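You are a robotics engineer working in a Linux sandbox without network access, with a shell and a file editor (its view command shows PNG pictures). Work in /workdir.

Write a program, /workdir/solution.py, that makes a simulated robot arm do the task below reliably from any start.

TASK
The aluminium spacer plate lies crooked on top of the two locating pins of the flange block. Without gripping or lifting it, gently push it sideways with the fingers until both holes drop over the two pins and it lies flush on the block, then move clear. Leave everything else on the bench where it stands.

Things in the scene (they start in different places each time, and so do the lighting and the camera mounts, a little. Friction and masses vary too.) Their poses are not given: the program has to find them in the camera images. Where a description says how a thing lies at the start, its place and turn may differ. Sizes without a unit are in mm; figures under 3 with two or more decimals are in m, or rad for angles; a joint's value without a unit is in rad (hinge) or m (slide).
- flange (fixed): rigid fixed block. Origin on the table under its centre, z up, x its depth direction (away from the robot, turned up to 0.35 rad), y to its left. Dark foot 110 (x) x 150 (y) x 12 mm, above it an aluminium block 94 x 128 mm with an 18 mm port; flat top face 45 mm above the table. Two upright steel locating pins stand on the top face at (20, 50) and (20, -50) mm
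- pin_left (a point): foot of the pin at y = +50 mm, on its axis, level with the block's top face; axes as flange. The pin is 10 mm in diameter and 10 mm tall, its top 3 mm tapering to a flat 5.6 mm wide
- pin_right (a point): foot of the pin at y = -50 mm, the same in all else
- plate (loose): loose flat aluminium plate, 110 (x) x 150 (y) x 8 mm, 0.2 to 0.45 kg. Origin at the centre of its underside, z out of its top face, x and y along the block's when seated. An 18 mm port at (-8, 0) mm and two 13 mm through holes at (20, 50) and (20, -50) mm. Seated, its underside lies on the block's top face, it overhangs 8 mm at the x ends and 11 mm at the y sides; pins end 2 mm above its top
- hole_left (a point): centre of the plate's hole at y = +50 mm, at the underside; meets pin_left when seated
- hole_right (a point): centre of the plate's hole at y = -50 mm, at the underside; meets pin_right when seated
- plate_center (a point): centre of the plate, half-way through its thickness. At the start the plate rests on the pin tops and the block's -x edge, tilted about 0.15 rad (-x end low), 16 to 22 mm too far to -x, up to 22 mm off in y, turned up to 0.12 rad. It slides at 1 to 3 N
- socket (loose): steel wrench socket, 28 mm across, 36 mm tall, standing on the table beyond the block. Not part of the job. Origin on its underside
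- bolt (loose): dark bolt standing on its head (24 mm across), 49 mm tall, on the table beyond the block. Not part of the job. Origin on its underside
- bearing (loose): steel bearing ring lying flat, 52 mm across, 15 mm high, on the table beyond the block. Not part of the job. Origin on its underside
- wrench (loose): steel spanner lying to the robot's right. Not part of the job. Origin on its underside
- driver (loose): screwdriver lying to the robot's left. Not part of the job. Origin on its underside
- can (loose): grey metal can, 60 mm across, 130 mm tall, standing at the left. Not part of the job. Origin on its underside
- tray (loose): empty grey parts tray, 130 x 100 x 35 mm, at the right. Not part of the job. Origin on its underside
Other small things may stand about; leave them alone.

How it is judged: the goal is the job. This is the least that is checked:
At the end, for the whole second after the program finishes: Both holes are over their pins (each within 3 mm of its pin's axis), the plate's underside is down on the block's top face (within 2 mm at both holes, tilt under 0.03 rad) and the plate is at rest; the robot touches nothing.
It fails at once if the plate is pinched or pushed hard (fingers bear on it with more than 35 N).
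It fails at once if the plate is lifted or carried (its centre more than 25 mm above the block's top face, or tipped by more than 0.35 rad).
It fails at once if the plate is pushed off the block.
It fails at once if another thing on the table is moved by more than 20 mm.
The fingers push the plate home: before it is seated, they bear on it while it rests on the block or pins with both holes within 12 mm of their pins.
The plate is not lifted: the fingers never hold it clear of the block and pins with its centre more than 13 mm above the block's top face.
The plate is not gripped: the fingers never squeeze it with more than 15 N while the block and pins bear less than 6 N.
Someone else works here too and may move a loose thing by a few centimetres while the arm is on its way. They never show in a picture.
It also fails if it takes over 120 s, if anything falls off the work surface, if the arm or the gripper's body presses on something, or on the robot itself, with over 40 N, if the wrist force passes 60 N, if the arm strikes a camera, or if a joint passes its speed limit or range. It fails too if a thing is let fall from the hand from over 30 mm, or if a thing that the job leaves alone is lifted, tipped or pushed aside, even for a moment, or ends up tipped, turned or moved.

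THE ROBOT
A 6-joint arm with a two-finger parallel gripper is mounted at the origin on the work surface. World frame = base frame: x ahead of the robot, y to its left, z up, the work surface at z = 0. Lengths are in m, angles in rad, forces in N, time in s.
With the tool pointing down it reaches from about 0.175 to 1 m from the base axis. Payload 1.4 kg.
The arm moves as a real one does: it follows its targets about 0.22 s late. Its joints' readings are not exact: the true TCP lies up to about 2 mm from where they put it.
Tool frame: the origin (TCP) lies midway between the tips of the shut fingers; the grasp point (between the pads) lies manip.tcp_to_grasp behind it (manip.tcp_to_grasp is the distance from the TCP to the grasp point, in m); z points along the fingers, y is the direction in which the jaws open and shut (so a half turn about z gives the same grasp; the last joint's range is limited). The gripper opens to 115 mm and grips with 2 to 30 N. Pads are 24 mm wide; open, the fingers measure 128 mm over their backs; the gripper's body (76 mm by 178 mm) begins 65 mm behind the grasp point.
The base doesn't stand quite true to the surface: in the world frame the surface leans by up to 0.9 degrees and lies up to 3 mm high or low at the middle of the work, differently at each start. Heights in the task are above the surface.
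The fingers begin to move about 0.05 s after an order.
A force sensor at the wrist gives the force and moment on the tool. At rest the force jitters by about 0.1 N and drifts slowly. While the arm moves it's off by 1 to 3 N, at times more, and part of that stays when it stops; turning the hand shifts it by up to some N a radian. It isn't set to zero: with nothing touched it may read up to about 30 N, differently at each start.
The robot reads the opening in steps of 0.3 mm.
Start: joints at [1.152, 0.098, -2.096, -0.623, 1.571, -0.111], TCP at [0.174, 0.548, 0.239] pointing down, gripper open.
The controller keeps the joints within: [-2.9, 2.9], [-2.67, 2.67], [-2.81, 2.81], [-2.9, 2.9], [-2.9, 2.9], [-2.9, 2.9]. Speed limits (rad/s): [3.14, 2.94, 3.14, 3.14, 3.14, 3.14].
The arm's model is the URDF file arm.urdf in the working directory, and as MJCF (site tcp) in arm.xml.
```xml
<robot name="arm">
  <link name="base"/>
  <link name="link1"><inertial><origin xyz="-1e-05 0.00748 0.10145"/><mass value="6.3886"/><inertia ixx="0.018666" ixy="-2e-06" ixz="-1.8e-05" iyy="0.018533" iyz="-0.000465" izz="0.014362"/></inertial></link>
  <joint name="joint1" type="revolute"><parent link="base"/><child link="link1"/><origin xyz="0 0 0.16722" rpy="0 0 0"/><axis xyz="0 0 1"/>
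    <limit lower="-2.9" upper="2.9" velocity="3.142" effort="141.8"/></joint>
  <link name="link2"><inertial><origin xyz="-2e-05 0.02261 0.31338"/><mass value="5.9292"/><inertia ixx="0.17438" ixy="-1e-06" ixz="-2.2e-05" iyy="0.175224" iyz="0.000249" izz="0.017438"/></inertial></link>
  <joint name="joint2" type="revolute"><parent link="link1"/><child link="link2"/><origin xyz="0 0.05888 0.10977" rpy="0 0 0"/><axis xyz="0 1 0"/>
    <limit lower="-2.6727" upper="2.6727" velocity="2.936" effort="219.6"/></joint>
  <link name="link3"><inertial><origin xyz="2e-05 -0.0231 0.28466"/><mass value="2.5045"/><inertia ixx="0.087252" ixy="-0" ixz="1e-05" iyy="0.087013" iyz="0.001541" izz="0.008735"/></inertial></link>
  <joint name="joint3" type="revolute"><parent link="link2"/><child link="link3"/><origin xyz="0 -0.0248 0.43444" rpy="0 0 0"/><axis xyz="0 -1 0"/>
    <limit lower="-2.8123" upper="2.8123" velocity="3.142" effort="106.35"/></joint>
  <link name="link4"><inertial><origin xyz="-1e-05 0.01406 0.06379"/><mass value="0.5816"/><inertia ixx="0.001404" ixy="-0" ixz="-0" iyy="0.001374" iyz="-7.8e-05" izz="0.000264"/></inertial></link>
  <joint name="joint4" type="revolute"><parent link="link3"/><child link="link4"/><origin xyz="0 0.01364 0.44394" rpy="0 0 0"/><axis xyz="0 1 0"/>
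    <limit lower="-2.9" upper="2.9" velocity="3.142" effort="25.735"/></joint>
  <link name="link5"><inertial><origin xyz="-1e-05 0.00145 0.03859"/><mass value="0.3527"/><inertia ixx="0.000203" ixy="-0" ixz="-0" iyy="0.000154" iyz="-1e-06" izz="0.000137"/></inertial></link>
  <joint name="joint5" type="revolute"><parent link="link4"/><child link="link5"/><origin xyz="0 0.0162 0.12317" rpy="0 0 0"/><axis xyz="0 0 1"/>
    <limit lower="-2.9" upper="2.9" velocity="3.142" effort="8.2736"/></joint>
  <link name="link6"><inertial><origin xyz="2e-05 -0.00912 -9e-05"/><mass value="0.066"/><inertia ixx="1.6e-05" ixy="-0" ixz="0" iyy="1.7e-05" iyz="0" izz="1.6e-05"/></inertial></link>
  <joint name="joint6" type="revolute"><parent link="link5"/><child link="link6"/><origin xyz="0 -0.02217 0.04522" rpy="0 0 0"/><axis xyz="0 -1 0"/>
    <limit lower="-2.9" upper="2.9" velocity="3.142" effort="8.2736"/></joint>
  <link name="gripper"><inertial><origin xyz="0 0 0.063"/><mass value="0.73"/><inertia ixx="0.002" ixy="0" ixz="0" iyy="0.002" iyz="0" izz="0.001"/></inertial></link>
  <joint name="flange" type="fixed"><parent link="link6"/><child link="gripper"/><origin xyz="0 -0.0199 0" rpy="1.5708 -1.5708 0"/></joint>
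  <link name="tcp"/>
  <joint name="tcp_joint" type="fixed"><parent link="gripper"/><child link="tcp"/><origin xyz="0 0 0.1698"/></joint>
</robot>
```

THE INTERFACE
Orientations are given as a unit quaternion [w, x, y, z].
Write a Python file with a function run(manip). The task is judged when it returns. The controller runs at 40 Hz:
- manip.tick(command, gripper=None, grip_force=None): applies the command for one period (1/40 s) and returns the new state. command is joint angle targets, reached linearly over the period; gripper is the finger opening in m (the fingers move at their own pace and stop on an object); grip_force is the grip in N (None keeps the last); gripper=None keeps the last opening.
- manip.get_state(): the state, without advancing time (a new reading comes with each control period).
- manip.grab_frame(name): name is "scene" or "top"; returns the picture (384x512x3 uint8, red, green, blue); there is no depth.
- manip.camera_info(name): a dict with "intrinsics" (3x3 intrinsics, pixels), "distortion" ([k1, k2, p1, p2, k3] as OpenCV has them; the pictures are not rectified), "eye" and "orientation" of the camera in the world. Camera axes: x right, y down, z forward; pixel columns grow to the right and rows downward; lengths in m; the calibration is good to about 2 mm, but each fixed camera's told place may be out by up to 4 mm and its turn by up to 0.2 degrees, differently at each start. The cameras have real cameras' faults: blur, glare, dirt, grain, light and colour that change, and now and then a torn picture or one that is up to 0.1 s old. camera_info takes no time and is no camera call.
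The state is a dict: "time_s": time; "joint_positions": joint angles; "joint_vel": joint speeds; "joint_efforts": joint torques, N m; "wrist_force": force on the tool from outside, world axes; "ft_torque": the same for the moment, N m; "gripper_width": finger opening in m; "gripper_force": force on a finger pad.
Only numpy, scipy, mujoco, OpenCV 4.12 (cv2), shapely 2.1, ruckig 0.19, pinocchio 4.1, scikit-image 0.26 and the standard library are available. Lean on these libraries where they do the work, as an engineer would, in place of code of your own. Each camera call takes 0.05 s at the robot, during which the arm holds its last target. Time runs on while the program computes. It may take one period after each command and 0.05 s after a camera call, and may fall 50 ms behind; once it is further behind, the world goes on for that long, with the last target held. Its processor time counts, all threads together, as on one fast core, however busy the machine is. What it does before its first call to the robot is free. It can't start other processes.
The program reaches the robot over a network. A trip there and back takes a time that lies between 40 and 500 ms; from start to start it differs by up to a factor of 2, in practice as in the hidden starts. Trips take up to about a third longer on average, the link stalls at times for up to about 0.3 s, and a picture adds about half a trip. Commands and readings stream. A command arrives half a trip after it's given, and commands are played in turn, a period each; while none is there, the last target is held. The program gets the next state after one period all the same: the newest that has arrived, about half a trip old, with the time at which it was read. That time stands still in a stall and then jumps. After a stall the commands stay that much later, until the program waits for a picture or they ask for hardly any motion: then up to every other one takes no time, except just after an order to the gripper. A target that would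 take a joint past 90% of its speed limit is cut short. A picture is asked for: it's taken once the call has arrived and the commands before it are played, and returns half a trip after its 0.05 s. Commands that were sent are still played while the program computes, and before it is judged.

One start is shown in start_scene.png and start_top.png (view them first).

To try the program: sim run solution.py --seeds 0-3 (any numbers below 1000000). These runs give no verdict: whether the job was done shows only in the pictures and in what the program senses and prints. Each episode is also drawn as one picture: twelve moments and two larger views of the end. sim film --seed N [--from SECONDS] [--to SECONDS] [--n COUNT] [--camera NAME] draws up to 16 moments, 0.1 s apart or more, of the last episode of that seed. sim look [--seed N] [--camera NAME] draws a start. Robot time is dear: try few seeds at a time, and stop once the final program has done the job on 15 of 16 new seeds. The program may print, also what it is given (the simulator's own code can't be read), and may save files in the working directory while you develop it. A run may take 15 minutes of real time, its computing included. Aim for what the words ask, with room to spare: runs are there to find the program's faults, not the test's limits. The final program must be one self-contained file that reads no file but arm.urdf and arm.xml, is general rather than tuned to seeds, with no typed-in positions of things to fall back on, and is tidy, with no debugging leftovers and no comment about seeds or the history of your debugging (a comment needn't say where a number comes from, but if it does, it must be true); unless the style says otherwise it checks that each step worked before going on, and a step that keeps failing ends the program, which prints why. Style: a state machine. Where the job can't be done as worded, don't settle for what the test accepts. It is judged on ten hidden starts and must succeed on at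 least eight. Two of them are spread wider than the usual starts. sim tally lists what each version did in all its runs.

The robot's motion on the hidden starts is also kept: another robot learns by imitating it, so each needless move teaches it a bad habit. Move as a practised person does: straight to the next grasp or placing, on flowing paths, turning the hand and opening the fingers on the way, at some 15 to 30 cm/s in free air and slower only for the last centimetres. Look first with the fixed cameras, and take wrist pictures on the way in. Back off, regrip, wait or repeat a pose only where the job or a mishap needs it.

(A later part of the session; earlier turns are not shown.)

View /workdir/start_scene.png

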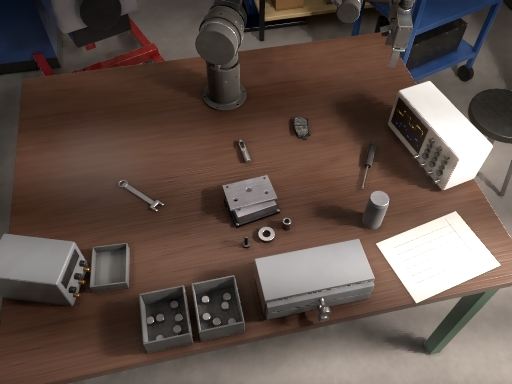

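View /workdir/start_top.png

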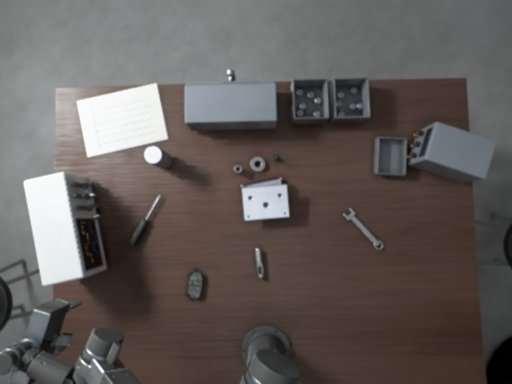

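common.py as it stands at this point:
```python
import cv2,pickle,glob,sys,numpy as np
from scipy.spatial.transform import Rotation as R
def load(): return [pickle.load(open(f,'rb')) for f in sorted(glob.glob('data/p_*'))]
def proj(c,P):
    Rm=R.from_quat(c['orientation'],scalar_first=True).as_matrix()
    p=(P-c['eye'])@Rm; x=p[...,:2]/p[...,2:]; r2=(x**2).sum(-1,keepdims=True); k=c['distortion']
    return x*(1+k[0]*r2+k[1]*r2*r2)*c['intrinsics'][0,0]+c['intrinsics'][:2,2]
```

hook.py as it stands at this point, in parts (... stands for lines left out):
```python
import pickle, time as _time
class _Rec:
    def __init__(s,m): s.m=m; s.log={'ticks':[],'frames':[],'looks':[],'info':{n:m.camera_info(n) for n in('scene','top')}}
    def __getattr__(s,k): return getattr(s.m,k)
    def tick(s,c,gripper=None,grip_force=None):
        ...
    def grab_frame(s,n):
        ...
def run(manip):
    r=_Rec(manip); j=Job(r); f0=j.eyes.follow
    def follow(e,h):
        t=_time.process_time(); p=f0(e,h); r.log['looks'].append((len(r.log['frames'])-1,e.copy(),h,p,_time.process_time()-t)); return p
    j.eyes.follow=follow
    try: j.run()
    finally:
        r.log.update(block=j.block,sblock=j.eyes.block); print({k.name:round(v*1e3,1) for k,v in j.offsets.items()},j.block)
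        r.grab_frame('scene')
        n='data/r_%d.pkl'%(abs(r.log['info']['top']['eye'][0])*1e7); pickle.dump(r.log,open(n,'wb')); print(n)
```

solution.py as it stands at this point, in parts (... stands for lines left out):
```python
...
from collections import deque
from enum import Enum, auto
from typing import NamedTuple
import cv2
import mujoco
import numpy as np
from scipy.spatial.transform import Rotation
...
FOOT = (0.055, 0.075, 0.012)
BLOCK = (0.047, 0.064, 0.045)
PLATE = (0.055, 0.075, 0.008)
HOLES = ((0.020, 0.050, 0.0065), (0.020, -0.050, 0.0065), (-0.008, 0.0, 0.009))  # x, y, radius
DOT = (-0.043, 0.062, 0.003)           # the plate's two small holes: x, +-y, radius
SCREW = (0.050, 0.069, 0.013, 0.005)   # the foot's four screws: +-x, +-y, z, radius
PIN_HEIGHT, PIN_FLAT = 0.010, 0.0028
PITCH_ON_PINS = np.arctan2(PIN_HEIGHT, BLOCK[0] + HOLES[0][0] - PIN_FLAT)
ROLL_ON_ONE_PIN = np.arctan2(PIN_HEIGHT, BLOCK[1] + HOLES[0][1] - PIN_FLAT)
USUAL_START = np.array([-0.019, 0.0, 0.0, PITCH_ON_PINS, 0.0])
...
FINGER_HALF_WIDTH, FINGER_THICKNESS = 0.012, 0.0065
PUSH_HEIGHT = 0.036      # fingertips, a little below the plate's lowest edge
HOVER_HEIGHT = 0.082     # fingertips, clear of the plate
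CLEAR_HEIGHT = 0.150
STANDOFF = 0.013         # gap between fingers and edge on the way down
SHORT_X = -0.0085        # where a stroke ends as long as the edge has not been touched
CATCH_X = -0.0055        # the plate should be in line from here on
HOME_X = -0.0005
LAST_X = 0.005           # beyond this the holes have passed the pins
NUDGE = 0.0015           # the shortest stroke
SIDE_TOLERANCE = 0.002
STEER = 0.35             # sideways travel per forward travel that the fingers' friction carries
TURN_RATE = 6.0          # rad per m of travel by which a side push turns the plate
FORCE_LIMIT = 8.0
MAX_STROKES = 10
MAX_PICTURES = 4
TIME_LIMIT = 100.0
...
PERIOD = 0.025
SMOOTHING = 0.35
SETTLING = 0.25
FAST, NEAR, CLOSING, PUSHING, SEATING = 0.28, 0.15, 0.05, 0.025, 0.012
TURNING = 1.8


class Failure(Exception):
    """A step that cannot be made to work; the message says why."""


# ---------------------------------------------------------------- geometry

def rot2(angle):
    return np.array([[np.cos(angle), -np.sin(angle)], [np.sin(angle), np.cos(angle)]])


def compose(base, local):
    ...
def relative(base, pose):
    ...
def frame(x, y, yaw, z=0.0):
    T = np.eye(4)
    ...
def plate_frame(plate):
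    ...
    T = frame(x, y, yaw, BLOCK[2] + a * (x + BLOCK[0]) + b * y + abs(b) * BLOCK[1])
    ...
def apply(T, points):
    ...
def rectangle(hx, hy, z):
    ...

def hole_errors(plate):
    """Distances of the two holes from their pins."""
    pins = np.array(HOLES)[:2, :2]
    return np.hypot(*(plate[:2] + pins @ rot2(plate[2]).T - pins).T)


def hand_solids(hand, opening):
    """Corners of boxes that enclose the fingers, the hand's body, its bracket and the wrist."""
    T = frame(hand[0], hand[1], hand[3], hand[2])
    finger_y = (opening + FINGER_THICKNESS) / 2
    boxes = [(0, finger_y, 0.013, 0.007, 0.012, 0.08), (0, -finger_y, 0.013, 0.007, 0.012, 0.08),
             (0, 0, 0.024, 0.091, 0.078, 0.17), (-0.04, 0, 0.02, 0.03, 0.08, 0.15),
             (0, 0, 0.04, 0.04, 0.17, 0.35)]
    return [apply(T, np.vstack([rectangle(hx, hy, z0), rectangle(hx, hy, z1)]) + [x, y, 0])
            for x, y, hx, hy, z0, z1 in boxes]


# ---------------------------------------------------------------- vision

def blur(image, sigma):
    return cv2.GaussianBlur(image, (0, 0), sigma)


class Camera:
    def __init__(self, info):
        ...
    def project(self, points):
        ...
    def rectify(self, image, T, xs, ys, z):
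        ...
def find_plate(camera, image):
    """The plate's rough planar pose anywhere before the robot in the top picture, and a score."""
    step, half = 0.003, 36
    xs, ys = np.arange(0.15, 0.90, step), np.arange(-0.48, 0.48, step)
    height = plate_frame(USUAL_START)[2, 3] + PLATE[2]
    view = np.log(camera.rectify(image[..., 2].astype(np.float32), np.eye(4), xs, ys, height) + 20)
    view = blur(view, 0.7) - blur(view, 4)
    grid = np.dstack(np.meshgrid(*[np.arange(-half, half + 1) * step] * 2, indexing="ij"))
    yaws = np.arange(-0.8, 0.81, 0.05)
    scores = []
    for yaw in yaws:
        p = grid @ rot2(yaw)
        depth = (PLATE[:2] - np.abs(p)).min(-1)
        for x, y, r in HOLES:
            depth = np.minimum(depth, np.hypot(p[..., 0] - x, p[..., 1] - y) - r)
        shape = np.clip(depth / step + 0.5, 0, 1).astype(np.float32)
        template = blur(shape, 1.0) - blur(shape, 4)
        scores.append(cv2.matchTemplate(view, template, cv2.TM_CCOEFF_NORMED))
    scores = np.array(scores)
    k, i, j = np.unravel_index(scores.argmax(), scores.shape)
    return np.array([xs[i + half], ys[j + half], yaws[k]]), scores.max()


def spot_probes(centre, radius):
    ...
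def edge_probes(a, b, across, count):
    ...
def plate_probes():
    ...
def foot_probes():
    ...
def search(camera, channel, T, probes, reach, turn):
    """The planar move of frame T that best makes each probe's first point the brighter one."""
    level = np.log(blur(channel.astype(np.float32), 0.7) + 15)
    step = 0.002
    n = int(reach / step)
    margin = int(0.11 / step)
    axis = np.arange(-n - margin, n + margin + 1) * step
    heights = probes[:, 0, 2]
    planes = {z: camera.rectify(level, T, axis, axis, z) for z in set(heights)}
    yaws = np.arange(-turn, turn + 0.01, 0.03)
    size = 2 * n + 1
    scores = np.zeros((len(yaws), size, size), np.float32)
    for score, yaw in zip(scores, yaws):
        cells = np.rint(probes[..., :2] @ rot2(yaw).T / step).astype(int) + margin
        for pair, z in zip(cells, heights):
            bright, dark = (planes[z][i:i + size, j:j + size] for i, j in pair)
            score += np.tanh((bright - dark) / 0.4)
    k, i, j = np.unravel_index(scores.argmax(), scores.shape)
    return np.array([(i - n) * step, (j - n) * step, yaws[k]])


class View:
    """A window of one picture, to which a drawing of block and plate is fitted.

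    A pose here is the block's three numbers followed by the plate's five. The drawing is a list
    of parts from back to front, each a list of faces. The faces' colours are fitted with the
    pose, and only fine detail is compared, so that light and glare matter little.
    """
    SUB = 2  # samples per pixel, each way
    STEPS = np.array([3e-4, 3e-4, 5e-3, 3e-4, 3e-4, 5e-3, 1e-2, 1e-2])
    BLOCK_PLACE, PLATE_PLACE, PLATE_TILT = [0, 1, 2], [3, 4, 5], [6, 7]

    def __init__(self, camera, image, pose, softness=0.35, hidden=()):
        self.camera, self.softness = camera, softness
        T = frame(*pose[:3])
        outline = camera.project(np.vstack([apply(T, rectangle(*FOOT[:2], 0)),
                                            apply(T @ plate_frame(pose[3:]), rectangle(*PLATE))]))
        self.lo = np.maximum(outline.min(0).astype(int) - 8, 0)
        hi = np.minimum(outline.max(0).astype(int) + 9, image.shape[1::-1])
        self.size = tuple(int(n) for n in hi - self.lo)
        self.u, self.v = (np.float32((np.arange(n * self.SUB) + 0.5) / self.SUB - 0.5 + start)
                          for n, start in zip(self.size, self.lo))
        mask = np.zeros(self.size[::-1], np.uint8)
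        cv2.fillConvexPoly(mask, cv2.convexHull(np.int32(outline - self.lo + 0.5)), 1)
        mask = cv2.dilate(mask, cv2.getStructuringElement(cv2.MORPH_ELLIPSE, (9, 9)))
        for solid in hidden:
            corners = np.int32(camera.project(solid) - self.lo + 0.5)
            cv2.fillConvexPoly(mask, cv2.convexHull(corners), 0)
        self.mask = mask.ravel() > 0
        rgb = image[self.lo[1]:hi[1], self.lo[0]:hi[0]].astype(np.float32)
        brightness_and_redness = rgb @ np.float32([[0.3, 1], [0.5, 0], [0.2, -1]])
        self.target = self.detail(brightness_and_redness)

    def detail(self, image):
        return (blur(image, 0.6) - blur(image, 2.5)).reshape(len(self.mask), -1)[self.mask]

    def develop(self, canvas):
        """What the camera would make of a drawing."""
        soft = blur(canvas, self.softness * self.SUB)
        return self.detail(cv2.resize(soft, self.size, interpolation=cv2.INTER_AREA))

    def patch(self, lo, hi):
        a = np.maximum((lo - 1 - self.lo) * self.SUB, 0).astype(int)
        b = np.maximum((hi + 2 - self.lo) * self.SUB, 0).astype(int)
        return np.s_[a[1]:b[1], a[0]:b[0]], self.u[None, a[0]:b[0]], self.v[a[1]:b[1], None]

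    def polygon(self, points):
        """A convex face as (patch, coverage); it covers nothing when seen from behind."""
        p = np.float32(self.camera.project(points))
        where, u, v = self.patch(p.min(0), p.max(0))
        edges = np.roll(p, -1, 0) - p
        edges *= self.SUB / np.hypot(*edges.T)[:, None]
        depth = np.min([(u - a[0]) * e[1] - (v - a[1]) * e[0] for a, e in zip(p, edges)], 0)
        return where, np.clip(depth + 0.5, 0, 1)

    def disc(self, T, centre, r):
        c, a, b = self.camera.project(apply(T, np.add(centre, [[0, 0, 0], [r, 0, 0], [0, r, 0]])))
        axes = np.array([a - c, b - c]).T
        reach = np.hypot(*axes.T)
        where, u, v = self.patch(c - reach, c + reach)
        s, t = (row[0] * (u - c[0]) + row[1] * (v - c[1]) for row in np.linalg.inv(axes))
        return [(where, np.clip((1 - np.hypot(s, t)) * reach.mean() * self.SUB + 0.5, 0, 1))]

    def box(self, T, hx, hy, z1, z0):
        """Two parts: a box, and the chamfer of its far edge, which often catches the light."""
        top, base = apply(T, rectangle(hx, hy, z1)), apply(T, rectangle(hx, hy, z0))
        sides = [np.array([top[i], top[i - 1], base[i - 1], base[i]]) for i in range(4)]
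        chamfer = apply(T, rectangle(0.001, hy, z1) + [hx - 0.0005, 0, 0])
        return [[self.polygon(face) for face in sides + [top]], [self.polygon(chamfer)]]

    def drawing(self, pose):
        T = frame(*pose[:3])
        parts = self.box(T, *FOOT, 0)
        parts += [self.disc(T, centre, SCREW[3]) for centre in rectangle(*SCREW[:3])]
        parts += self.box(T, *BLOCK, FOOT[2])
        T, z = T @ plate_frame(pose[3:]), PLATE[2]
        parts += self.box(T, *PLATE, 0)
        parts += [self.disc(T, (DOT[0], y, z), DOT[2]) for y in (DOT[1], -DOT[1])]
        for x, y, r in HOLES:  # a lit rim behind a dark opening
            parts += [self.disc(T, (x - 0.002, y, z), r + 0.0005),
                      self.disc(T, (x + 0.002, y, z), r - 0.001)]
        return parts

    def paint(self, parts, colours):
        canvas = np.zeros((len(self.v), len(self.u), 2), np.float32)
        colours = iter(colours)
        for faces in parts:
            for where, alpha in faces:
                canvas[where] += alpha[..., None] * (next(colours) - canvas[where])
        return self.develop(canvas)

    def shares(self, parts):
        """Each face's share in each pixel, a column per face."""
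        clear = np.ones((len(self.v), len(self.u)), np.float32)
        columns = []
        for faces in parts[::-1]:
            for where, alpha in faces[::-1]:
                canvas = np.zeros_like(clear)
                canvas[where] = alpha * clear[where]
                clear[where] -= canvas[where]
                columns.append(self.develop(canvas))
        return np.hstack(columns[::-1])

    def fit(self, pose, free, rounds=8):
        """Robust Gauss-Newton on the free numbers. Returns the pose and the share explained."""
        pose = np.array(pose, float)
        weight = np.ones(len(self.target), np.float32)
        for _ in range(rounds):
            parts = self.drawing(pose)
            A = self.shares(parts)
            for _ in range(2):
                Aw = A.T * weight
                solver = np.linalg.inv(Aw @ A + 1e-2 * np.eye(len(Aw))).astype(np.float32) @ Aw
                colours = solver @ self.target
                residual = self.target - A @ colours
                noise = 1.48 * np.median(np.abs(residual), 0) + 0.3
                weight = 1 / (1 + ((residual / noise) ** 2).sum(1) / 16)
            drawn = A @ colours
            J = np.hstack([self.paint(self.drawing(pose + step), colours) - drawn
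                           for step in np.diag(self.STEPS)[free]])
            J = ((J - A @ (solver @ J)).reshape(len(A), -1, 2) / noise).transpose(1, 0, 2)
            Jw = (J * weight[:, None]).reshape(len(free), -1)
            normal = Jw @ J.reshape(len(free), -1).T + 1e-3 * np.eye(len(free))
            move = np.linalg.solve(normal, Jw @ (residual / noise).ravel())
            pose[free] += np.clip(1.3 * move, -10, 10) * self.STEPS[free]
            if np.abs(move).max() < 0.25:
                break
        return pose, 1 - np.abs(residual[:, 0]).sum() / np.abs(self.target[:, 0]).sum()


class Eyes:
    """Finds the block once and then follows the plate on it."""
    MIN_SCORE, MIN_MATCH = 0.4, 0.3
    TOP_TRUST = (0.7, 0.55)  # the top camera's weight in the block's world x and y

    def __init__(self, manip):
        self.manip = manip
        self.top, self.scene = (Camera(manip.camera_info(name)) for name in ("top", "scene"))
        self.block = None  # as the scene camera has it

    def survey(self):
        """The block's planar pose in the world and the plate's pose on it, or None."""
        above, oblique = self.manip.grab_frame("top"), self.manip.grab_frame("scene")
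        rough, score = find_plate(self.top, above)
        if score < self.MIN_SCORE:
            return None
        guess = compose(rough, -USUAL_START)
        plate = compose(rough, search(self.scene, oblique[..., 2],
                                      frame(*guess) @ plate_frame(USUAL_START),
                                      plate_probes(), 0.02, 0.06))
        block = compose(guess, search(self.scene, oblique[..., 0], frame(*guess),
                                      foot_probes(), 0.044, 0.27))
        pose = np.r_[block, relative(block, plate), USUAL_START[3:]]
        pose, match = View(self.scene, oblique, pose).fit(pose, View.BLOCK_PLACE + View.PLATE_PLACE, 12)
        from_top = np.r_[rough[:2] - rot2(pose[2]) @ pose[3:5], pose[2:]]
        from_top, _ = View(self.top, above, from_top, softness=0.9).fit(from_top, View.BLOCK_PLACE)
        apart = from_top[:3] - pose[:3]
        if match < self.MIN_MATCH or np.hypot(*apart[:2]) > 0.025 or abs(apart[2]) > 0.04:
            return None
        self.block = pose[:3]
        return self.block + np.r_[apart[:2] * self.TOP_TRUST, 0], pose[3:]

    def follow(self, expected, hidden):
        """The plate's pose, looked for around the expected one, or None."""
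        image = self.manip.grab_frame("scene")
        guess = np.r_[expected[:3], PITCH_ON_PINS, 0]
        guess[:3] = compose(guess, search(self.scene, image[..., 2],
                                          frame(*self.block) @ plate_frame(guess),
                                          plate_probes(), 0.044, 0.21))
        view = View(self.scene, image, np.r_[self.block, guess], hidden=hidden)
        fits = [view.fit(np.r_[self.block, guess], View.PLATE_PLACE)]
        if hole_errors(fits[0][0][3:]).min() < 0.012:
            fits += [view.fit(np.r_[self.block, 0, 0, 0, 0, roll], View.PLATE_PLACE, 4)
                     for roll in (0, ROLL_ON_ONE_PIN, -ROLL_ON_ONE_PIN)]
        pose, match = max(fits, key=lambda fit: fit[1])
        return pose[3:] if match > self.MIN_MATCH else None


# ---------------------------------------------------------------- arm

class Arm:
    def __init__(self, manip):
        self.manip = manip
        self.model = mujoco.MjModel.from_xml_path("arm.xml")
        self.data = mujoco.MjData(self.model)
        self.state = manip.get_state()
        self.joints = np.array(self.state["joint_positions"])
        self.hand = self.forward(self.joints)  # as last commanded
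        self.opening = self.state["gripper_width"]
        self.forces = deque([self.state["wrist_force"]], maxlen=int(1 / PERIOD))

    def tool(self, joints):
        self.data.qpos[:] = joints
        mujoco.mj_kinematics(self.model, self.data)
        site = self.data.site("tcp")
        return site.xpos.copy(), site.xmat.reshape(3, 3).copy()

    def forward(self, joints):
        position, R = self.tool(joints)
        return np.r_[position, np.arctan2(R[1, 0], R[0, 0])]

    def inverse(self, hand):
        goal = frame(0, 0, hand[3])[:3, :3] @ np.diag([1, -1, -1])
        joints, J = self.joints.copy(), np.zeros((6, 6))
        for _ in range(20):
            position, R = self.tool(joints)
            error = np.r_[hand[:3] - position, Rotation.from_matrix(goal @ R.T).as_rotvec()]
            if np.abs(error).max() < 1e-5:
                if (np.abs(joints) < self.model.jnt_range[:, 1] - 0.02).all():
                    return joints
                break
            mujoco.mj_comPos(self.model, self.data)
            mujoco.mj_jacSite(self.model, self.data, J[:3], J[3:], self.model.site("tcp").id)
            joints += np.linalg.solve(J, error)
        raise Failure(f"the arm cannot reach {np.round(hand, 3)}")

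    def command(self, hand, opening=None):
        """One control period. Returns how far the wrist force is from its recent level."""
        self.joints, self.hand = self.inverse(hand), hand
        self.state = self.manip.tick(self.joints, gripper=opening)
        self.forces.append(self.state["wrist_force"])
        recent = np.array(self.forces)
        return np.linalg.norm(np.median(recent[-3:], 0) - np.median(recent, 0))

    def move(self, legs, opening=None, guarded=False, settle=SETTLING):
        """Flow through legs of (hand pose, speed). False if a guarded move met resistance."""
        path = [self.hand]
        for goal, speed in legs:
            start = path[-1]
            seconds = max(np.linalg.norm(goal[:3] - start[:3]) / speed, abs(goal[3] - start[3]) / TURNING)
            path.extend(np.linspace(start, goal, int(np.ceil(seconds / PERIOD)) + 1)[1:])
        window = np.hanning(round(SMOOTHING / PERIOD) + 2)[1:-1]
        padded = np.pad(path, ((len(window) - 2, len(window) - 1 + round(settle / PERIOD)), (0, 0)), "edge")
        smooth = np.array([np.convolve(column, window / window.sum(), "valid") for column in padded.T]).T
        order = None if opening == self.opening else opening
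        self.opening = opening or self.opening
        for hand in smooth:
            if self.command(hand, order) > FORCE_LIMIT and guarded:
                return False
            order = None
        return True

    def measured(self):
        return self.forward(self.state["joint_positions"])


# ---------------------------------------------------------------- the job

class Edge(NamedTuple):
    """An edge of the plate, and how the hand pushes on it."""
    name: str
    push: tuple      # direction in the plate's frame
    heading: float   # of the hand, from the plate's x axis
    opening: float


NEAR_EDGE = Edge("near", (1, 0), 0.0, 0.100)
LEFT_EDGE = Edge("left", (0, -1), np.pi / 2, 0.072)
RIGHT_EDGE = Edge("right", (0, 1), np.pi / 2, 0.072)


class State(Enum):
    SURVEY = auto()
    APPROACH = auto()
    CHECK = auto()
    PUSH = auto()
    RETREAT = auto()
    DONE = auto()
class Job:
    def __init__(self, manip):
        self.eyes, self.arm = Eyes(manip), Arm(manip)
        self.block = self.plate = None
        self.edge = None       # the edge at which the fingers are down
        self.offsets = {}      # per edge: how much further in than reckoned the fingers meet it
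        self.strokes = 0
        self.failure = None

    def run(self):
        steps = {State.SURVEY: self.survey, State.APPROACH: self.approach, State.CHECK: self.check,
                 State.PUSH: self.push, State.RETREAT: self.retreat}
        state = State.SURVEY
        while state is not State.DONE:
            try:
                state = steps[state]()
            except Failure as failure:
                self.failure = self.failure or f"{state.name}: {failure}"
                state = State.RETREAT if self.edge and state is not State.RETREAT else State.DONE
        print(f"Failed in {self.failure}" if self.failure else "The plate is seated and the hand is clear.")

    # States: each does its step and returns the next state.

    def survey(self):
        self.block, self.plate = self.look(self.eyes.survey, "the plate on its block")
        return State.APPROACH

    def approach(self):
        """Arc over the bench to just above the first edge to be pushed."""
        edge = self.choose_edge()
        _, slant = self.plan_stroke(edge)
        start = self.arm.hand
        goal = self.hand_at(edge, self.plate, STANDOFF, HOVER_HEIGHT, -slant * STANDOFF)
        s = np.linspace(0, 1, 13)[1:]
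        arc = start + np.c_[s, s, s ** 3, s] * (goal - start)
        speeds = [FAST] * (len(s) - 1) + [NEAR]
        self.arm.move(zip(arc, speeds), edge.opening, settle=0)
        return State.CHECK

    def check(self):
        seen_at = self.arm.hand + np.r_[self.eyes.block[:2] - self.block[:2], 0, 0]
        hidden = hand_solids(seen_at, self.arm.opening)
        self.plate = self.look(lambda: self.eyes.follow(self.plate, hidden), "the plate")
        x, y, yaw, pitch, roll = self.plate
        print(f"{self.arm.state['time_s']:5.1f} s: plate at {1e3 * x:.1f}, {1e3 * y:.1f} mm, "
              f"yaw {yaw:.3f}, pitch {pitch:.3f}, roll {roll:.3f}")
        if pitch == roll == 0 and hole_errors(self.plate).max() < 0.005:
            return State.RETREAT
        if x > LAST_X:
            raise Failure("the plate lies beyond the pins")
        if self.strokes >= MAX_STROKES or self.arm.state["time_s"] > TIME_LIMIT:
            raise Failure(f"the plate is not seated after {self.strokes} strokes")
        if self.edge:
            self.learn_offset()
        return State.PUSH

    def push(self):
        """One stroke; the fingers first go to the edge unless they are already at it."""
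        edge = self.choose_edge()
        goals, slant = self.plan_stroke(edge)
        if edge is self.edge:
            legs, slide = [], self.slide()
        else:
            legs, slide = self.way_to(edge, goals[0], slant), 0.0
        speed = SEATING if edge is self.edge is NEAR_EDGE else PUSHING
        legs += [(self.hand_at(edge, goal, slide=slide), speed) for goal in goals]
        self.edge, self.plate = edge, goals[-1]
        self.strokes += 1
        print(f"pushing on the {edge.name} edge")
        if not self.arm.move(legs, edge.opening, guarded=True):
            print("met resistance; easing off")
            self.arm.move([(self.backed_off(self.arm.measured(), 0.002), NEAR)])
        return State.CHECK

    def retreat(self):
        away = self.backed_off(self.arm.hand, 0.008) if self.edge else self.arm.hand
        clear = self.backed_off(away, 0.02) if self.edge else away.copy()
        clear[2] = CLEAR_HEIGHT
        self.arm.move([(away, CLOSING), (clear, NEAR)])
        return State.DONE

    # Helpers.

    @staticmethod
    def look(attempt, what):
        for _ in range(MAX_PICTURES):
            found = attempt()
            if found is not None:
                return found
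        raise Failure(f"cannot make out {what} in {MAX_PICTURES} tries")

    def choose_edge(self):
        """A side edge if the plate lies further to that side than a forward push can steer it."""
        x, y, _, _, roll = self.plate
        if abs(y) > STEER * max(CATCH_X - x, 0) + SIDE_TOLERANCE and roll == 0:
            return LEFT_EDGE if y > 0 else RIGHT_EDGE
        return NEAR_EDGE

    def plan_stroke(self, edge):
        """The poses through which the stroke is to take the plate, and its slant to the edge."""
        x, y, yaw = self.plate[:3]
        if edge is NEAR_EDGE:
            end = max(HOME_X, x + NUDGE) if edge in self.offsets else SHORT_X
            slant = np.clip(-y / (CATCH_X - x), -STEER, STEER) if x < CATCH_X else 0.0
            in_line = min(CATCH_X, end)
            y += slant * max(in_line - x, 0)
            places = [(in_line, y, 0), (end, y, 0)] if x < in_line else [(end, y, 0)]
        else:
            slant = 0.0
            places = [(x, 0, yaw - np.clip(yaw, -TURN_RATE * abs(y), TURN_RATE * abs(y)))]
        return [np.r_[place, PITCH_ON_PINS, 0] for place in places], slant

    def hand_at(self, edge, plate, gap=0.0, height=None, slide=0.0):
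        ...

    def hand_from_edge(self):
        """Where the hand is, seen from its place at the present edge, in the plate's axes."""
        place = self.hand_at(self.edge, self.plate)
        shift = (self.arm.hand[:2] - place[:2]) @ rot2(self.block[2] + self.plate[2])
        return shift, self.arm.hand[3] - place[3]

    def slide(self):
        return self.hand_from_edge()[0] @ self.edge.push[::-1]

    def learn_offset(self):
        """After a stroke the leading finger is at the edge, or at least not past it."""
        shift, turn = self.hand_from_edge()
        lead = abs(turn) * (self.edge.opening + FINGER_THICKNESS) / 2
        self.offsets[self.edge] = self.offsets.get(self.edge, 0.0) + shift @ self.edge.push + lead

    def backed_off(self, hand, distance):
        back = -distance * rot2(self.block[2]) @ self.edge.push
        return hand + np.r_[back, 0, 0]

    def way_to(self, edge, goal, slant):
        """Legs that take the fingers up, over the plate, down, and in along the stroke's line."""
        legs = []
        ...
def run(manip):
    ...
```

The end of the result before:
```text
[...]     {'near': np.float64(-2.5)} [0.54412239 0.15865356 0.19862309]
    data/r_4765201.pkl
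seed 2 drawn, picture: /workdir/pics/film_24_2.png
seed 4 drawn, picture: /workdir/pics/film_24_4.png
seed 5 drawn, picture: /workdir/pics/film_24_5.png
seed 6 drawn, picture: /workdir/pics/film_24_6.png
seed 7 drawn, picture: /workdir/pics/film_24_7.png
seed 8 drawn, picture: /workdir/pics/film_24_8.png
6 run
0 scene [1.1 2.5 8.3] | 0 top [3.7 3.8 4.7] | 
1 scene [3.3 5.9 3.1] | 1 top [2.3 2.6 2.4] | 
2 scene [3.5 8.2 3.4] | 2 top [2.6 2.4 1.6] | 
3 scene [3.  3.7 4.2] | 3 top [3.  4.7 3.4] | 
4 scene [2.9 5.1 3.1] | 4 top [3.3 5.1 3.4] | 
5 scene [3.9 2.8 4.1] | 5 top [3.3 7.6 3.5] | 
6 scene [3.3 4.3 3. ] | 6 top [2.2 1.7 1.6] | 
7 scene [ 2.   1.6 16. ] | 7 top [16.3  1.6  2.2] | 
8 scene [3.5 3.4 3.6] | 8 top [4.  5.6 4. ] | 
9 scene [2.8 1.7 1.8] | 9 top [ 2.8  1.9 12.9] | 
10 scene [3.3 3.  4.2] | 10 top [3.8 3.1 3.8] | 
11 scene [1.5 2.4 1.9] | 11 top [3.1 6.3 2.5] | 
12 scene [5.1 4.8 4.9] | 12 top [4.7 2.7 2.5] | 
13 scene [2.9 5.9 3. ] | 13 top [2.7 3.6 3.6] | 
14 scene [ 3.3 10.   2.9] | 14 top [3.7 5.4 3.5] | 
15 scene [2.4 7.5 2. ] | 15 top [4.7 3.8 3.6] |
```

```bash
cd /workdir; python -c "
from common import *
D=load();r=[]
for i,n,k in[(7,'scene',2),(7,'top',0),(9,'top',2),(14,'scene',1)]:
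    F=np.array(D[i][n]).astype(float);r.append(np.hstack([F[k],128+3*(F[k]-np.median(F,0))])[...,::-1])
cv2.imwrite('/tmp/a.png',np.clip(np.vstack([np.hstack(r[:2]),np.hstack(r[2:])]),0,255))
"
cat > t6.py <<'E'
from common import *
import solution as S
from solution import *
from multiprocessing import Pool
np.set_printoptions(precision=1,suppress=True,linewidth=190)
Ls=[pickle.load(open(f,'rb')) for f in sorted(glob.glob('data/r_*'))]
class M:
    def __init__(s,info,fr): s.i=info;s.f=list(fr)
    def camera_info(s,n): return s.i[n]
    def grab_frame(s,n): return s.f.pop(0)
D=load()
def a(x):
    S.SCREW=x[1];L=Ls[x[0]];F=L['frames'];e=Eyes(M(L['info'],[F[0][1],F[1][1],F[-1][1]]));e.survey();return e.follow(np.zeros(5),[])*1e3
def b(x):
    S.SCREW=x[1];d=D[x[0]];return Eyes(M(d['info'],[d['top'][0],d['scene'][0]])).survey()[1]*1e3
with Pool(4) as p:
  for sc in[(.05,.069,.013,.005),(.049,.069,.013,.005),(.049,.069,.014,.0045),(.049,.069,.015,.0045),(.049,.069,.016,.004),(.048,.069,.015,.0045)]:
    r=np.array(p.map(a,[(i,sc) for i in range(len(Ls))]));s=np.array(p.map(b,[(i,sc) for i in range(16)]))
    print(sc,r.mean(0),r.std(0),r[:,0],np.sort(s[:,0]))
E
OPENBLAS_NUM_THREADS=1 python t6.py
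```

View /tmp/a.png

```text
(0.05, 0.069, 0.013, 0.005) [ 1.5 -0.6 -9.   0.   0. ] [0.7 0.5 7.3 0.  0. ] [2.1 1.5 2.  1.  1.  0.7 2.8 0.8] [-20.5 -19.3 -19.  -18.8 -18.7 -18.  -17.9 -17.7 -17.5 -17.3 -17.3 -17.2 -16.7 -16.5 -15.2 -14.5]
(0.049, 0.069, 0.013, 0.005) [ 1.2 -0.6 -8.7  0.   0. ] [0.8 0.5 7.9 0.  0. ] [2.  1.2 1.8 0.7 0.9 0.3 2.8 0.2] [-21.4 -21.  -19.3 -19.  -18.9 -18.8 -18.3 -18.2 -17.9 -17.7 -17.6 -17.4 -16.6 -16.6 -15.7 -14.5]
(0.049, 0.069, 0.014, 0.0045) [ 1.1 -0.5 -9.   0.   0. ] [1.  0.5 8.3 0.  0. ] [ 2.   1.2  1.6  0.2  0.9  0.1  2.8 -0.2] [-22.2 -21.4 -21.4 -19.3 -19.  -18.8 -18.8 -18.6 -18.5 -18.  -17.8 -17.4 -16.9 -16.6 -16.1 -14.6]
(0.049, 0.069, 0.015, 0.0045) [ 0.6 -0.5 -8.5  0.   0. ] [1.5 0.6 8.9 0.  0. ] [ 2.   1.2  1.6 -0.1 -2.2 -0.2  2.8 -0.7] [-23.7 -22.8 -22.6 -22.3 -21.5 -21.4 -20.1 -18.9 -18.8 -18.8 -18.7 -17.8 -16.9 -16.7 -16.6 -14.6]
(0.049, 0.069, 0.016, 0.004) [-0.1 -0.4 -8.5  0.   0. ] [1.8 0.6 8.6 0.  0. ] [ 2.   1.3 -1.2 -1.4 -2.4 -0.5  2.8 -1.4] [-24.1 -23.2 -23.1 -23.1 -21.9 -21.7 -20.8 -20.6 -20.5 -19.3 -18.8 -18.7 -17.7 -17.4 -16.6 -14.5]
(0.048, 0.069, 0.015, 0.0045) [-1.5 -0.4 -9.4  0.   0. ] [1.2 0.6 8.7 0.  0. ] [-2.9  1.3 -1.3 -1.5 -2.9 -0.9 -1.9 -1.6] [-24.6 -24.2 -23.6 -23.5 -23.4 -21.8 -21.8 -21.  -20.8 -19.6 -19.3 -18.7 -17.7 -17.4 -16.7 -16.6]
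[ WARN:0@0.378] global loadsave.cpp:1063 imwrite_ Unsupported depth image for selected encoder is fallbacked to CV_8U.
```

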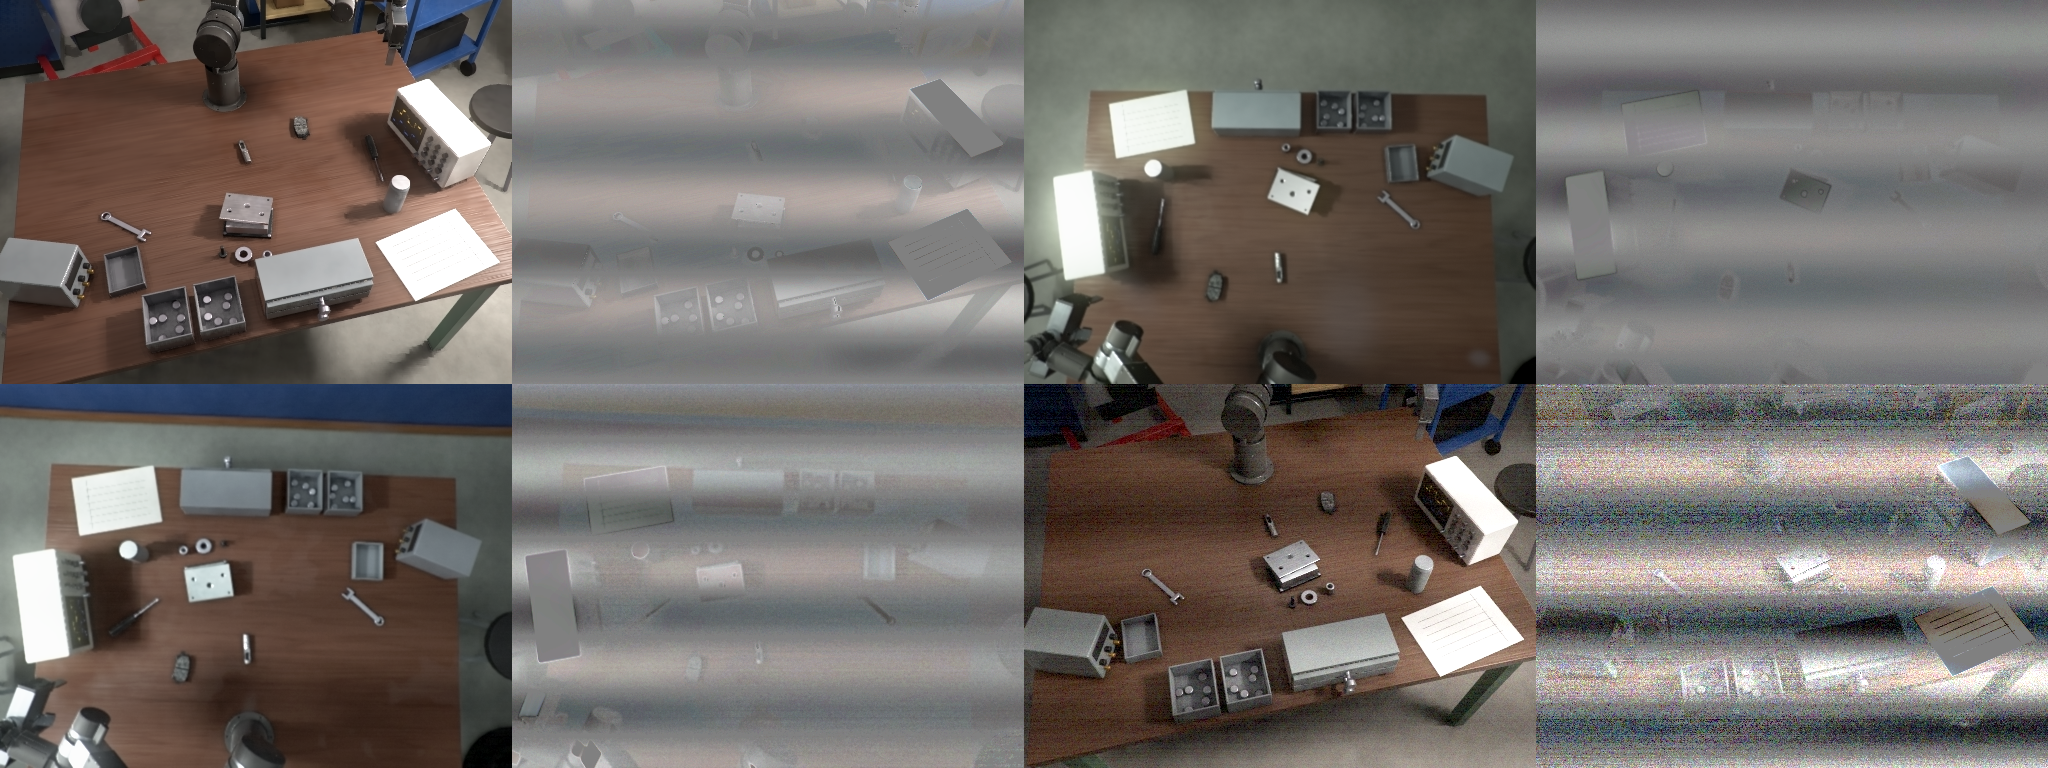

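```bash
cd /workdir; python - <<'E'
s=open('solution.py').read()
def rep(a,b):
    global s
    assert s.count(a)==1,a
    s=s.replace(a,b)
def cut(a,b,new):
    global s
    i=s.index(a); j=s.index(b,i); s=s[:i]+new+s[j:]
cut('SHORT_X =','# Motion','''SHORT_X = -0.008         # where a stroke ends as long as the edge has not been touched
CATCH_X = -0.004         # the plate should be in line from here on
HOME_X = 0.0005          # mid-way in the holes' catch, given that the fit reads x about 1.5 mm high
LAST_X = 0.006           # beyond this the holes have passed the pins
NUDGE = 0.0015           # the shortest stroke
SIDE_TOLERANCE = 0.002   # what may be left to the pins' tapers
STEER = 0.55             # sideways travel per forward travel that the fingers' friction carries
TURN_RATE = 6.0          # rad per m of travel by which a side push turns the plate
SEATED_ERROR, SEATED_TILT = 0.005, 0.05   # of the fit, which is good to about 2 mm and 0.02 rad
FORCE_LIMIT = 9.0
MAX_STROKES = 10
MAX_PICTURES = 5
TIME_LIMIT = 100.0

''')
rep('''def hand_solids''','''def distance(a, b):
    """How far apart two poses are, a turn counting as the travel of the holes."""
    return np.linalg.norm((a[:3] - b[:3]) * [1, 1, HOLES[0][1]])


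def hand_solids''')
rep('''anywhere before the robot in the top picture, and a score."""''','''anywhere before the robot."""''')
rep("yaws[k]]), scores.max()","yaws[k]])")
cut('class Eyes:','# ------------------------------------------------------------'+'---- arm','''class Eyes:
    """Finds the block once and then follows the plate on it."""
    MIN_MATCH = 0.3
    TOP_TRUST = np.array([0.7, 0.55])  # the top camera's weight in the block's world x and y

    def __init__(self, manip):
        self.manip = manip
        self.top, self.scene = (Camera(manip.camera_info(name)) for name in ("top", "scene"))
        self.block = None  # as the scene camera has it

    def survey(self):
        """The block's planar pose in the world and the plate's on it, once two pictures agree."""
        last = None
        for _ in range(MAX_PICTURES):
            if last is None:
                above = self.manip.grab_frame("top")
                rough = find_plate(self.top, above)
            image = self.manip.grab_frame("scene")
            pose = self.locate(image, rough)
            if pose is None:
                rough = find_plate(self.scene, image)
                pose = self.locate(image, rough)
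            if pose is not None and last is not None:
                if max(distance(pose, last), distance(pose[3:], last[3:])) < 0.002:
                    pose = (pose + last) / 2
                    self.block = pose[:3]
                    return self.block + self.correction(above, pose, rough), pose[3:]
            last = pose
        raise Failure(f"cannot make out the plate on its block in {MAX_PICTURES} pictures")

    def locate(self, image, rough):
        """Block and plate in a scene picture, from the plate's rough pose; None for a poor fit."""
        guess = compose(rough, -USUAL_START)
        plate = compose(rough, search(self.scene, image[..., 2],
                                      frame(*guess) @ plate_frame(USUAL_START),
                                      plate_probes(), 0.02, 0.06))
        block = compose(guess, search(self.scene, image[..., 0], frame(*guess),
                                      foot_probes(), 0.044, 0.27))
        pose = np.r_[block, relative(block, plate), USUAL_START[3:]]
        free = View.BLOCK_PLACE + View.PLATE_PLACE
        pose, match = View(self.scene, image, pose).fit(pose, free, 12)
        return pose if match > self.MIN_MATCH else None

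    def correction(self, above, pose, rough):
        """The shift of the block towards where the top camera has it, if that sees it well."""
        guess = np.r_[rough[:2] - rot2(pose[2]) @ pose[3:5], pose[2:]]
        seen, match = View(self.top, above, guess, softness=0.9).fit(guess, View.BLOCK_PLACE)
        if match < self.MIN_MATCH or distance(seen, pose) > 0.025:
            return np.zeros(3)
        return np.r_[(seen - pose)[:2] * self.TOP_TRUST, 0]

    def follow(self, expected, hidden):
        """The plate's pose. One far from the expected has to be borne out by another picture."""
        for _ in range(MAX_PICTURES):
            plate, match = self.measure(self.manip.grab_frame("scene"), expected, hidden)
            if match > self.MIN_MATCH:
                if distance(plate, expected) < 0.006:
                    return plate
                expected = plate
        raise Failure(f"cannot make out the plate in {MAX_PICTURES} pictures")

    def measure(self, image, expected, hidden):
        """The best fit of the plate lying on both pins, on one of them, or down on the block."""
        guess = np.r_[expected[:3], PITCH_ON_PINS, 0]
        guess[:3] = compose(guess, search(self.scene, image[..., 2],
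                                          frame(*self.block) @ plate_frame(guess),
                                          plate_probes(), 0.044, 0.21))
        view = View(self.scene, image, np.r_[self.block, guess], hidden=hidden)
        pose, match = view.fit(np.r_[self.block, guess], View.PLATE_PLACE)
        if hole_errors(pose[3:]).min() < 0.012:
            fits = [view.fit(np.r_[self.block, 0, 0, 0, 0, roll], View.PLATE_PLACE, 4)
                    for roll in (0, ROLL_ON_ONE_PIN, -ROLL_ON_ONE_PIN)]
            dropped, dropped_match = max(fits, key=lambda fit: fit[1])
            if dropped_match > match:
                pose, match = view.fit(dropped, View.PLATE_PLACE + View.PLATE_TILT, 4)
        return pose[3:], match


''')
rep('''        """Flow through legs of (hand pose, speed). False if a guarded move met resistance."""''',
'''        """Flow through legs of (hand pose, speed). False if a guarded move met resistance.

        The fingers go to the given opening as soon as they are up, clear of the plate.
        """''')
cut('        order = None if','    def measured','''        for hand in smooth:
            order = None
            if opening not in (None, self.opening) and hand[2] > HOVER_HEIGHT - 0.01:
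                order = self.opening = opening
            if self.command(hand, order) > FORCE_LIMIT and guarded:
                return False
        return True

''')
rep('''        self.edge = None       # the edge at which the fingers are down
''','''        self.edge = None       # the edge at which the fingers are down
        self.next_edge = None
''')
rep('''    RETREAT = auto()
''','''    EASE_OFF = auto()
    RETREAT = auto()
''')
rep("State.PUSH: self.push, State.RETREAT","State.PUSH: self.push, State.EASE_OFF: self.ease_off, State.RETREAT")
cut('    def survey(self):\n        self.block, self.plate','    def retreat','''    def survey(self):
        self.block, self.plate = self.eyes.survey()
        self.next_edge = self.choose_edge(slack=0.0)
        return State.APPROACH

    def approach(self):
        """Arc over the bench to just above the first edge to be pushed."""
        edge = self.next_edge
        _, slant = self.plan_stroke(edge)
        start = self.arm.hand
        goal = self.hand_at(edge, self.plate, STANDOFF, HOVER_HEIGHT, -slant * STANDOFF)
        s = np.linspace(0, 1, 13)[1:]
        arc = start + np.c_[s, s, s ** 3, s] * (goal - start)
        speeds = [FAST] * (len(s) - 1) + [NEAR]
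        self.arm.move(zip(arc, speeds), edge.opening, settle=0)
        return State.CHECK

    def check(self):
        """See where the plate is now and what is left to do."""
        expected = self.plate
        hand_as_seen = self.arm.hand + np.r_[self.eyes.block[:2] - self.block[:2], 0, 0]
        self.plate = self.eyes.follow(expected, hand_solids(hand_as_seen, self.arm.opening))
        x, y, yaw, pitch, roll = self.plate
        print(f"{self.arm.state['time_s']:5.1f} s: plate at {1e3 * x:.1f}, {1e3 * y:.1f} mm, "
              f"yaw {yaw:.3f}, pitch {pitch:.3f}, roll {roll:.3f}")
        if np.hypot(pitch, roll) < SEATED_TILT and hole_errors(self.plate).max() < SEATED_ERROR:
            return State.RETREAT
        if x > LAST_X:
            raise Failure("the plate lies beyond the pins")
        if self.strokes >= MAX_STROKES or self.arm.state["time_s"] > TIME_LIMIT:
            raise Failure(f"the plate is not seated after {self.strokes} strokes")
        if self.edge:
            self.learn_offset()
        if self.strokes or distance(self.plate, expected) > SIDE_TOLERANCE:
            self.next_edge = self.choose_edge(slack=SIDE_TOLERANCE)
        return State.PUSH

    def push(self):
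        """One stroke; the fingers first go to the edge unless they are already at it."""
        edge = self.next_edge
        goals, slant = self.plan_stroke(edge)
        if edge is self.edge:
            legs, slide = [], self.hand_from_edge()[0] @ edge.push[::-1]
        else:
            legs, slide = self.way_to(edge, goals[0], slant), 0.0
        speed = SEATING if edge is NEAR_EDGE and edge in self.offsets else PUSHING
        legs += [(self.hand_at(edge, goal, slide=slide), speed) for goal in goals]
        self.edge, self.plate = edge, goals[-1]
        self.strokes += 1
        print(f"pushing on the {edge.name} edge")
        return State.CHECK if self.arm.move(legs, edge.opening, guarded=True) else State.EASE_OFF

    def ease_off(self):
        """After resistance: give way a little, upwards if the fingers were not yet down."""
        print("met resistance; easing off")
        hand = self.arm.measured()
        if hand[2] > PUSH_HEIGHT + 0.008:
            hand[2], self.edge = HOVER_HEIGHT, None
        else:
            hand = self.backed_off(hand, 0.002)
        self.arm.move([(hand, NEAR)])
        return State.CHECK

''')
cut('    def retreat','    def plan_stroke','''    def retreat(self):
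        legs, clear = [], self.arm.hand.copy()
        if self.edge:
            legs, clear = [(self.backed_off(clear, 0.006), CLOSING)], self.backed_off(clear, 0.028)
        clear[2] = CLEAR_HEIGHT
        self.arm.move(legs + [(clear, NEAR)])
        return State.DONE

    # Helpers.

    def choose_edge(self, slack):
        """A side edge if the plate lies further to that side than a forward push can steer it."""
        x, y, _, pitch, _ = self.plate
        on_both_pins = pitch > PITCH_ON_PINS / 2
        if on_both_pins and abs(y) > STEER * max(CATCH_X - x, 0) + slack:
            return LEFT_EDGE if y > 0 else RIGHT_EDGE
        return NEAR_EDGE

''')
cut('    def slide(self)','    def learn_offset','')
rep('''    def backed_off(self, hand, distance):
        back = -distance *''','''    def backed_off(self, hand, gap):
        back = -gap *''')
open('solution.py','w').write(s)

h=open('hook.py').read()
h=h.replace("f0=j.eyes.follow","f0=j.eyes.measure").replace("def follow(e,h):","def follow(im,e,h):").replace("p=f0(e,h);","p,m=f0(im,e,h); print('  match %.2f'%m);").replace("; return p\n","; return p,m\n").replace("j.eyes.follow=","j.eyes.measure=")
open('hook.py','w').write(h)
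E
cat > t7.py <<'E'
from common import *
import solution as S
from solution import *
from multiprocessing import Pool
np.set_printoptions(precision=1,suppress=True,linewidth=190)
D=load()
class M:
    def __init__(s,d,f=lambda im,n,k:im): s.d=d;s.k={'top':0,'scene':0};s.f=f
    def camera_info(s,n): return s.d['info'][n]
    def grab_frame(s,n): s.k[n]+=1; return s.f(s.d[n][(s.k[n]-1)%3],n,s.k[n])
def one(i):
    d=D[i];e=Eyes(M(d));b,p=e.survey();rng=np.random.default_rng(i);c=e.scene.project(np.r_[e.block[:2],.04]);out=[]
    def noise(im,n,k): return np.clip(im*.6+rng.normal(0,12,im.shape),0,255).astype('u1')
    def soft(im,n,k): return cv2.GaussianBlur(im,(0,0),1.2)
    def notop(im,n,k): return im*0+200 if n=='top' else im
    def glare(im,n,k):
        Y,X=np.mgrid[:384,:512];g=.75*np.exp(-((X-c[0]-15)**2+(Y-c[1]-10)**2)/800)[...,None]
        return np.clip(im*(1-g)+g*230+rng.normal(0,3,im.shape),0,255).astype('u1') if n=='scene' else im
    def tear(im,n,k):
        im=im.copy()
        if k==1: im[int(c[1])+5:]=np.roll(im[int(c[1])+5:],5,1)
        return im
    for f in(noise,soft,notop,glare,tear):
        m=M(d,f)
        try: b2,p2=Eyes(m).survey(); out.append('%s %d %s'%(f.__name__,m.k['scene'],(p2-p)[:3]*1e3))
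        except Failure: out.append(f.__name__+' FAIL')
    wrong=[View(e.scene,d['scene'][0],q:=np.r_[e.block+o,p]).fit(q,[0,1,2,3,4,5])[1] for o in([.03,.03,0],[.3,0,0],[0,-.4,0],[0,.02,.2])]
    return ' | '.join(out)+' %s'%(np.array(wrong)*100)
with Pool(4) as p: print('\n'.join(p.map(one,range(16))))
for f in sorted(glob.glob('data/r_*')):
    L=pickle.load(open(f,'rb'));e=Eyes(M({'info':L['info']}));e.block=L['sblock']
    F=np.array([s['wrist_force'] for _,s in L['ticks']]);dev=max(np.linalg.norm(np.median(F[i-3:i],0)-np.median(F[max(0,i-40):i],0)) for i in range(3,len(F)))
    print(f,'force dev %.1f'%dev,[(r[0]*1e3,round(float(r[1]),2)) for k,ex,h,p,t in L['looks'][-1:] for r in[e.measure(L['frames'][k][1],ex,h),e.measure(L['frames'][-1][1],ex,[])]])
E
OPENBLAS_NUM_THREADS=1 python t7.py
```

```text
noise 2 [ 0.2 -0.3  6.1] | soft 2 [-1.1 -0.1  1.1] | notop 2 [ 0.  -0.   0.1] | glare 2 [-0.3  0.8 -7.5] | tear 3 [-0.1  0.  -0.3] [ 7.5  1.2  2.1 17.6]
noise 2 [ 0.  -0.7  3.3] | soft 2 [-3.   1.3 -0.3] | notop 2 [-0.  -0.  -0.2] | glare 2 [-0.8 -0.9  1. ] | tear 3 [-0.   0.  -0.6] [ 4.9  3.6  6.7 10.2]
noise 2 [ 0.3  0.  -1.8] | soft 2 [ -0.6   1.  -10.8] | notop 2 [ 0.  -0.   1.4] | glare 2 [-0.1 -0.4  0.4] | tear 3 [ 0.3 -0.1  2.8] [ 4.7  2.1  1.6 11. ]
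noise 2 [ 4.  -0.1 -3.4] | soft 2 [-1.4  0.5 -5.9] | notop 2 [-0.4  0.  -0.8] | glare 2 [ -1.3  -0.3 -14.1] | tear 3 [-0.  -0.  -1.7] [ 9.6  4.1  4.1 30.8]
noise 2 [ 1.1 -0.6  0.8] | soft 2 [-1.2  0.5 -2.9] | notop 2 [-0.   0.  -0.4] | glare 2 [ 0.2 -0.  -8.7] | tear 3 [ 0.  -0.   0.5] [ 7.1  3.6  7.1 23.2]
noise 2 [ 0.2  0.  -0.6] | soft 2 [-0.3  0.6 -9.1] | notop 2 [ 0.  0. -0.] | glare 2 [ 0.  -0.1  1.5] | tear 3 [-0.1 -0.1 -0.2] [ 2.7 31.4  1.7 16.7]
noise 2 [ 0.4 -0.4  2.6] | soft 2 [-0.9 -0.5 -2. ] | notop 2 [-0.1 -0.1 -0.5] | glare 2 [ 0.1  0.1 -4.2] | tear 3 [-0.2 -0.1  0.7] [10.9 18.6  2.4 25. ]
noise 2 [0.8 1.  4. ] | soft 2 [-1.1  0.2 -1.8] | notop 2 [-0.   0.1 -1. ] | glare 2 [ 0.5 -0.3  2.8] | tear 3 [-0.  -0.   0.1] [ 7.3  3.2  3.5 14.2]
noise 2 [ 0.1 -0.6 -1.4] | soft 2 [-3.   0.8 -8.6] | notop 2 [-0.  -0.  -0.1] | glare 2 [-0.5  0.  -2.8] | tear 3 [ 0.   0.1 -0.4] [ 6.1  1.7  8.2 21.3]
noise 2 [ 0.3 -0.7  2.9] | soft 2 [-1.3  1.   0.2] | notop 2 [-0.   0.  -0.4] | glare 2 [-0.8 -0.5 -8.3] | tear 3 [0.1 0.  1.1] [ 5.7  3.9  3.2 29.7]
noise 3 [ 1.  -0.4 -0.2] | soft 2 [ -1.8   0.6 -22.5] | notop 2 [-0.1  0.9 -1.2] | glare 2 [-0.  -0.   0.8] | tear 3 [-0.1  1.7 -2.7] [12.1  2.2  5.3 31.7]
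noise 2 [ 1.6 -0.5  9.2] | soft 2 [0.8 0.3 5.4] | notop 2 [-0.  -0.   0.1] | glare 2 [-0.1  0.  -7.7] | tear 3 [-0. -0.  0.] [11.3  3.4  7.2 10.7]
noise 2 [ 1.2 -0.5  8.4] | soft 2 [-0.2 -0.4  8. ] | notop FAIL | glare 2 [-0.8  0.2 -4.7] | tear 3 [ 0. -0.  0.] [13.1  2.9  5.2 13.3]
noise 2 [-0.1  0.   3. ] | soft 2 [-2.   0.3 -9.4] | notop 2 [-0.1 -0.  -0. ] | glare 2 [-0.4 -0.5  1.4] | tear 3 [ 0.  -0.   0.2] [13.1  3.6  2.9  9.5]
noise 2 [ 0.1 -0.3  2.4] | soft 2 [-2.1  1.3  8. ] | notop 2 [-0.   0.  -0.1] | glare 2 [-0.1 -0.3 -2.7] | tear 3 [ 0.   0.  -0.3] [ 8.1  4.1  1.8 14.3]
noise 2 [-0.2  0.5 -4.4] | soft 2 [-0.8 -0.  -4.8] | notop FAIL | glare 2 [-0.3 -0.2 -0.5] | tear 3 [ 0.1 -0.   0.3] [15.4  0.   4.2 21.3]
data/r_4280541.pkl force dev 4.6 [(array([  2.9,  -0.9, -22.7,  16.4,   9.8]), 0.47), (array([  3. ,  -0.9, -19.6,  12.3,  12.4]), 0.7)]
data/r_4456664.pkl force dev 2.9 [(array([  3.2,  -1.3, -18.5,  15.6,  24.8]), 0.48), (array([  2.6,  -1.4, -14.9,   8.9,  19.2]), 0.65)]
data/r_4484701.pkl force dev 3.4 [(array([  3. ,  -0.9, -31.9,  -0. ,  23.1]), 0.72), (array([  3. ,  -0.8, -30.8,  -6.6,  22.4]), 0.74)]
data/r_4506838.pkl force dev 3.8 [(array([ 2.2, -1.1, -4.8, 14.7, 16.5]), 0.49), (array([ 1.3, -1.3,  3.7,  9.3, -2.7]), 0.71)]
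data/r_4543945.pkl force dev 3.2 [(array([  1.6,  -1.3, -14.7,   0.2,  15.3]), 0.76), (array([  1.5,  -1.2, -14.3,  -0.2,  14.9]), 0.78)]
data/r_4545621.pkl force dev 4.9 [(array([  1.9,   0.2, -24.9,   7. ,  14.5]), 0.54), (array([  1.4,   0.1, -23.6,  -0.2,  13.8]), 0.69)]
data/r_4765201.pkl force dev 3.3 [(array([ 3.5, -1.5, -4.4, 21.3,  6. ]), 0.69), (array([ 3.2, -1.3, -3.3, 15.3,  4.1]), 0.76)]
data/r_4891712.pkl force dev 3.4 [(array([  1.3,  -0.1, -17. ,  11.3,  -0.2]), 0.54), (array([  1. ,   0. , -16. ,   5.1,   0.7]), 0.8)]
```

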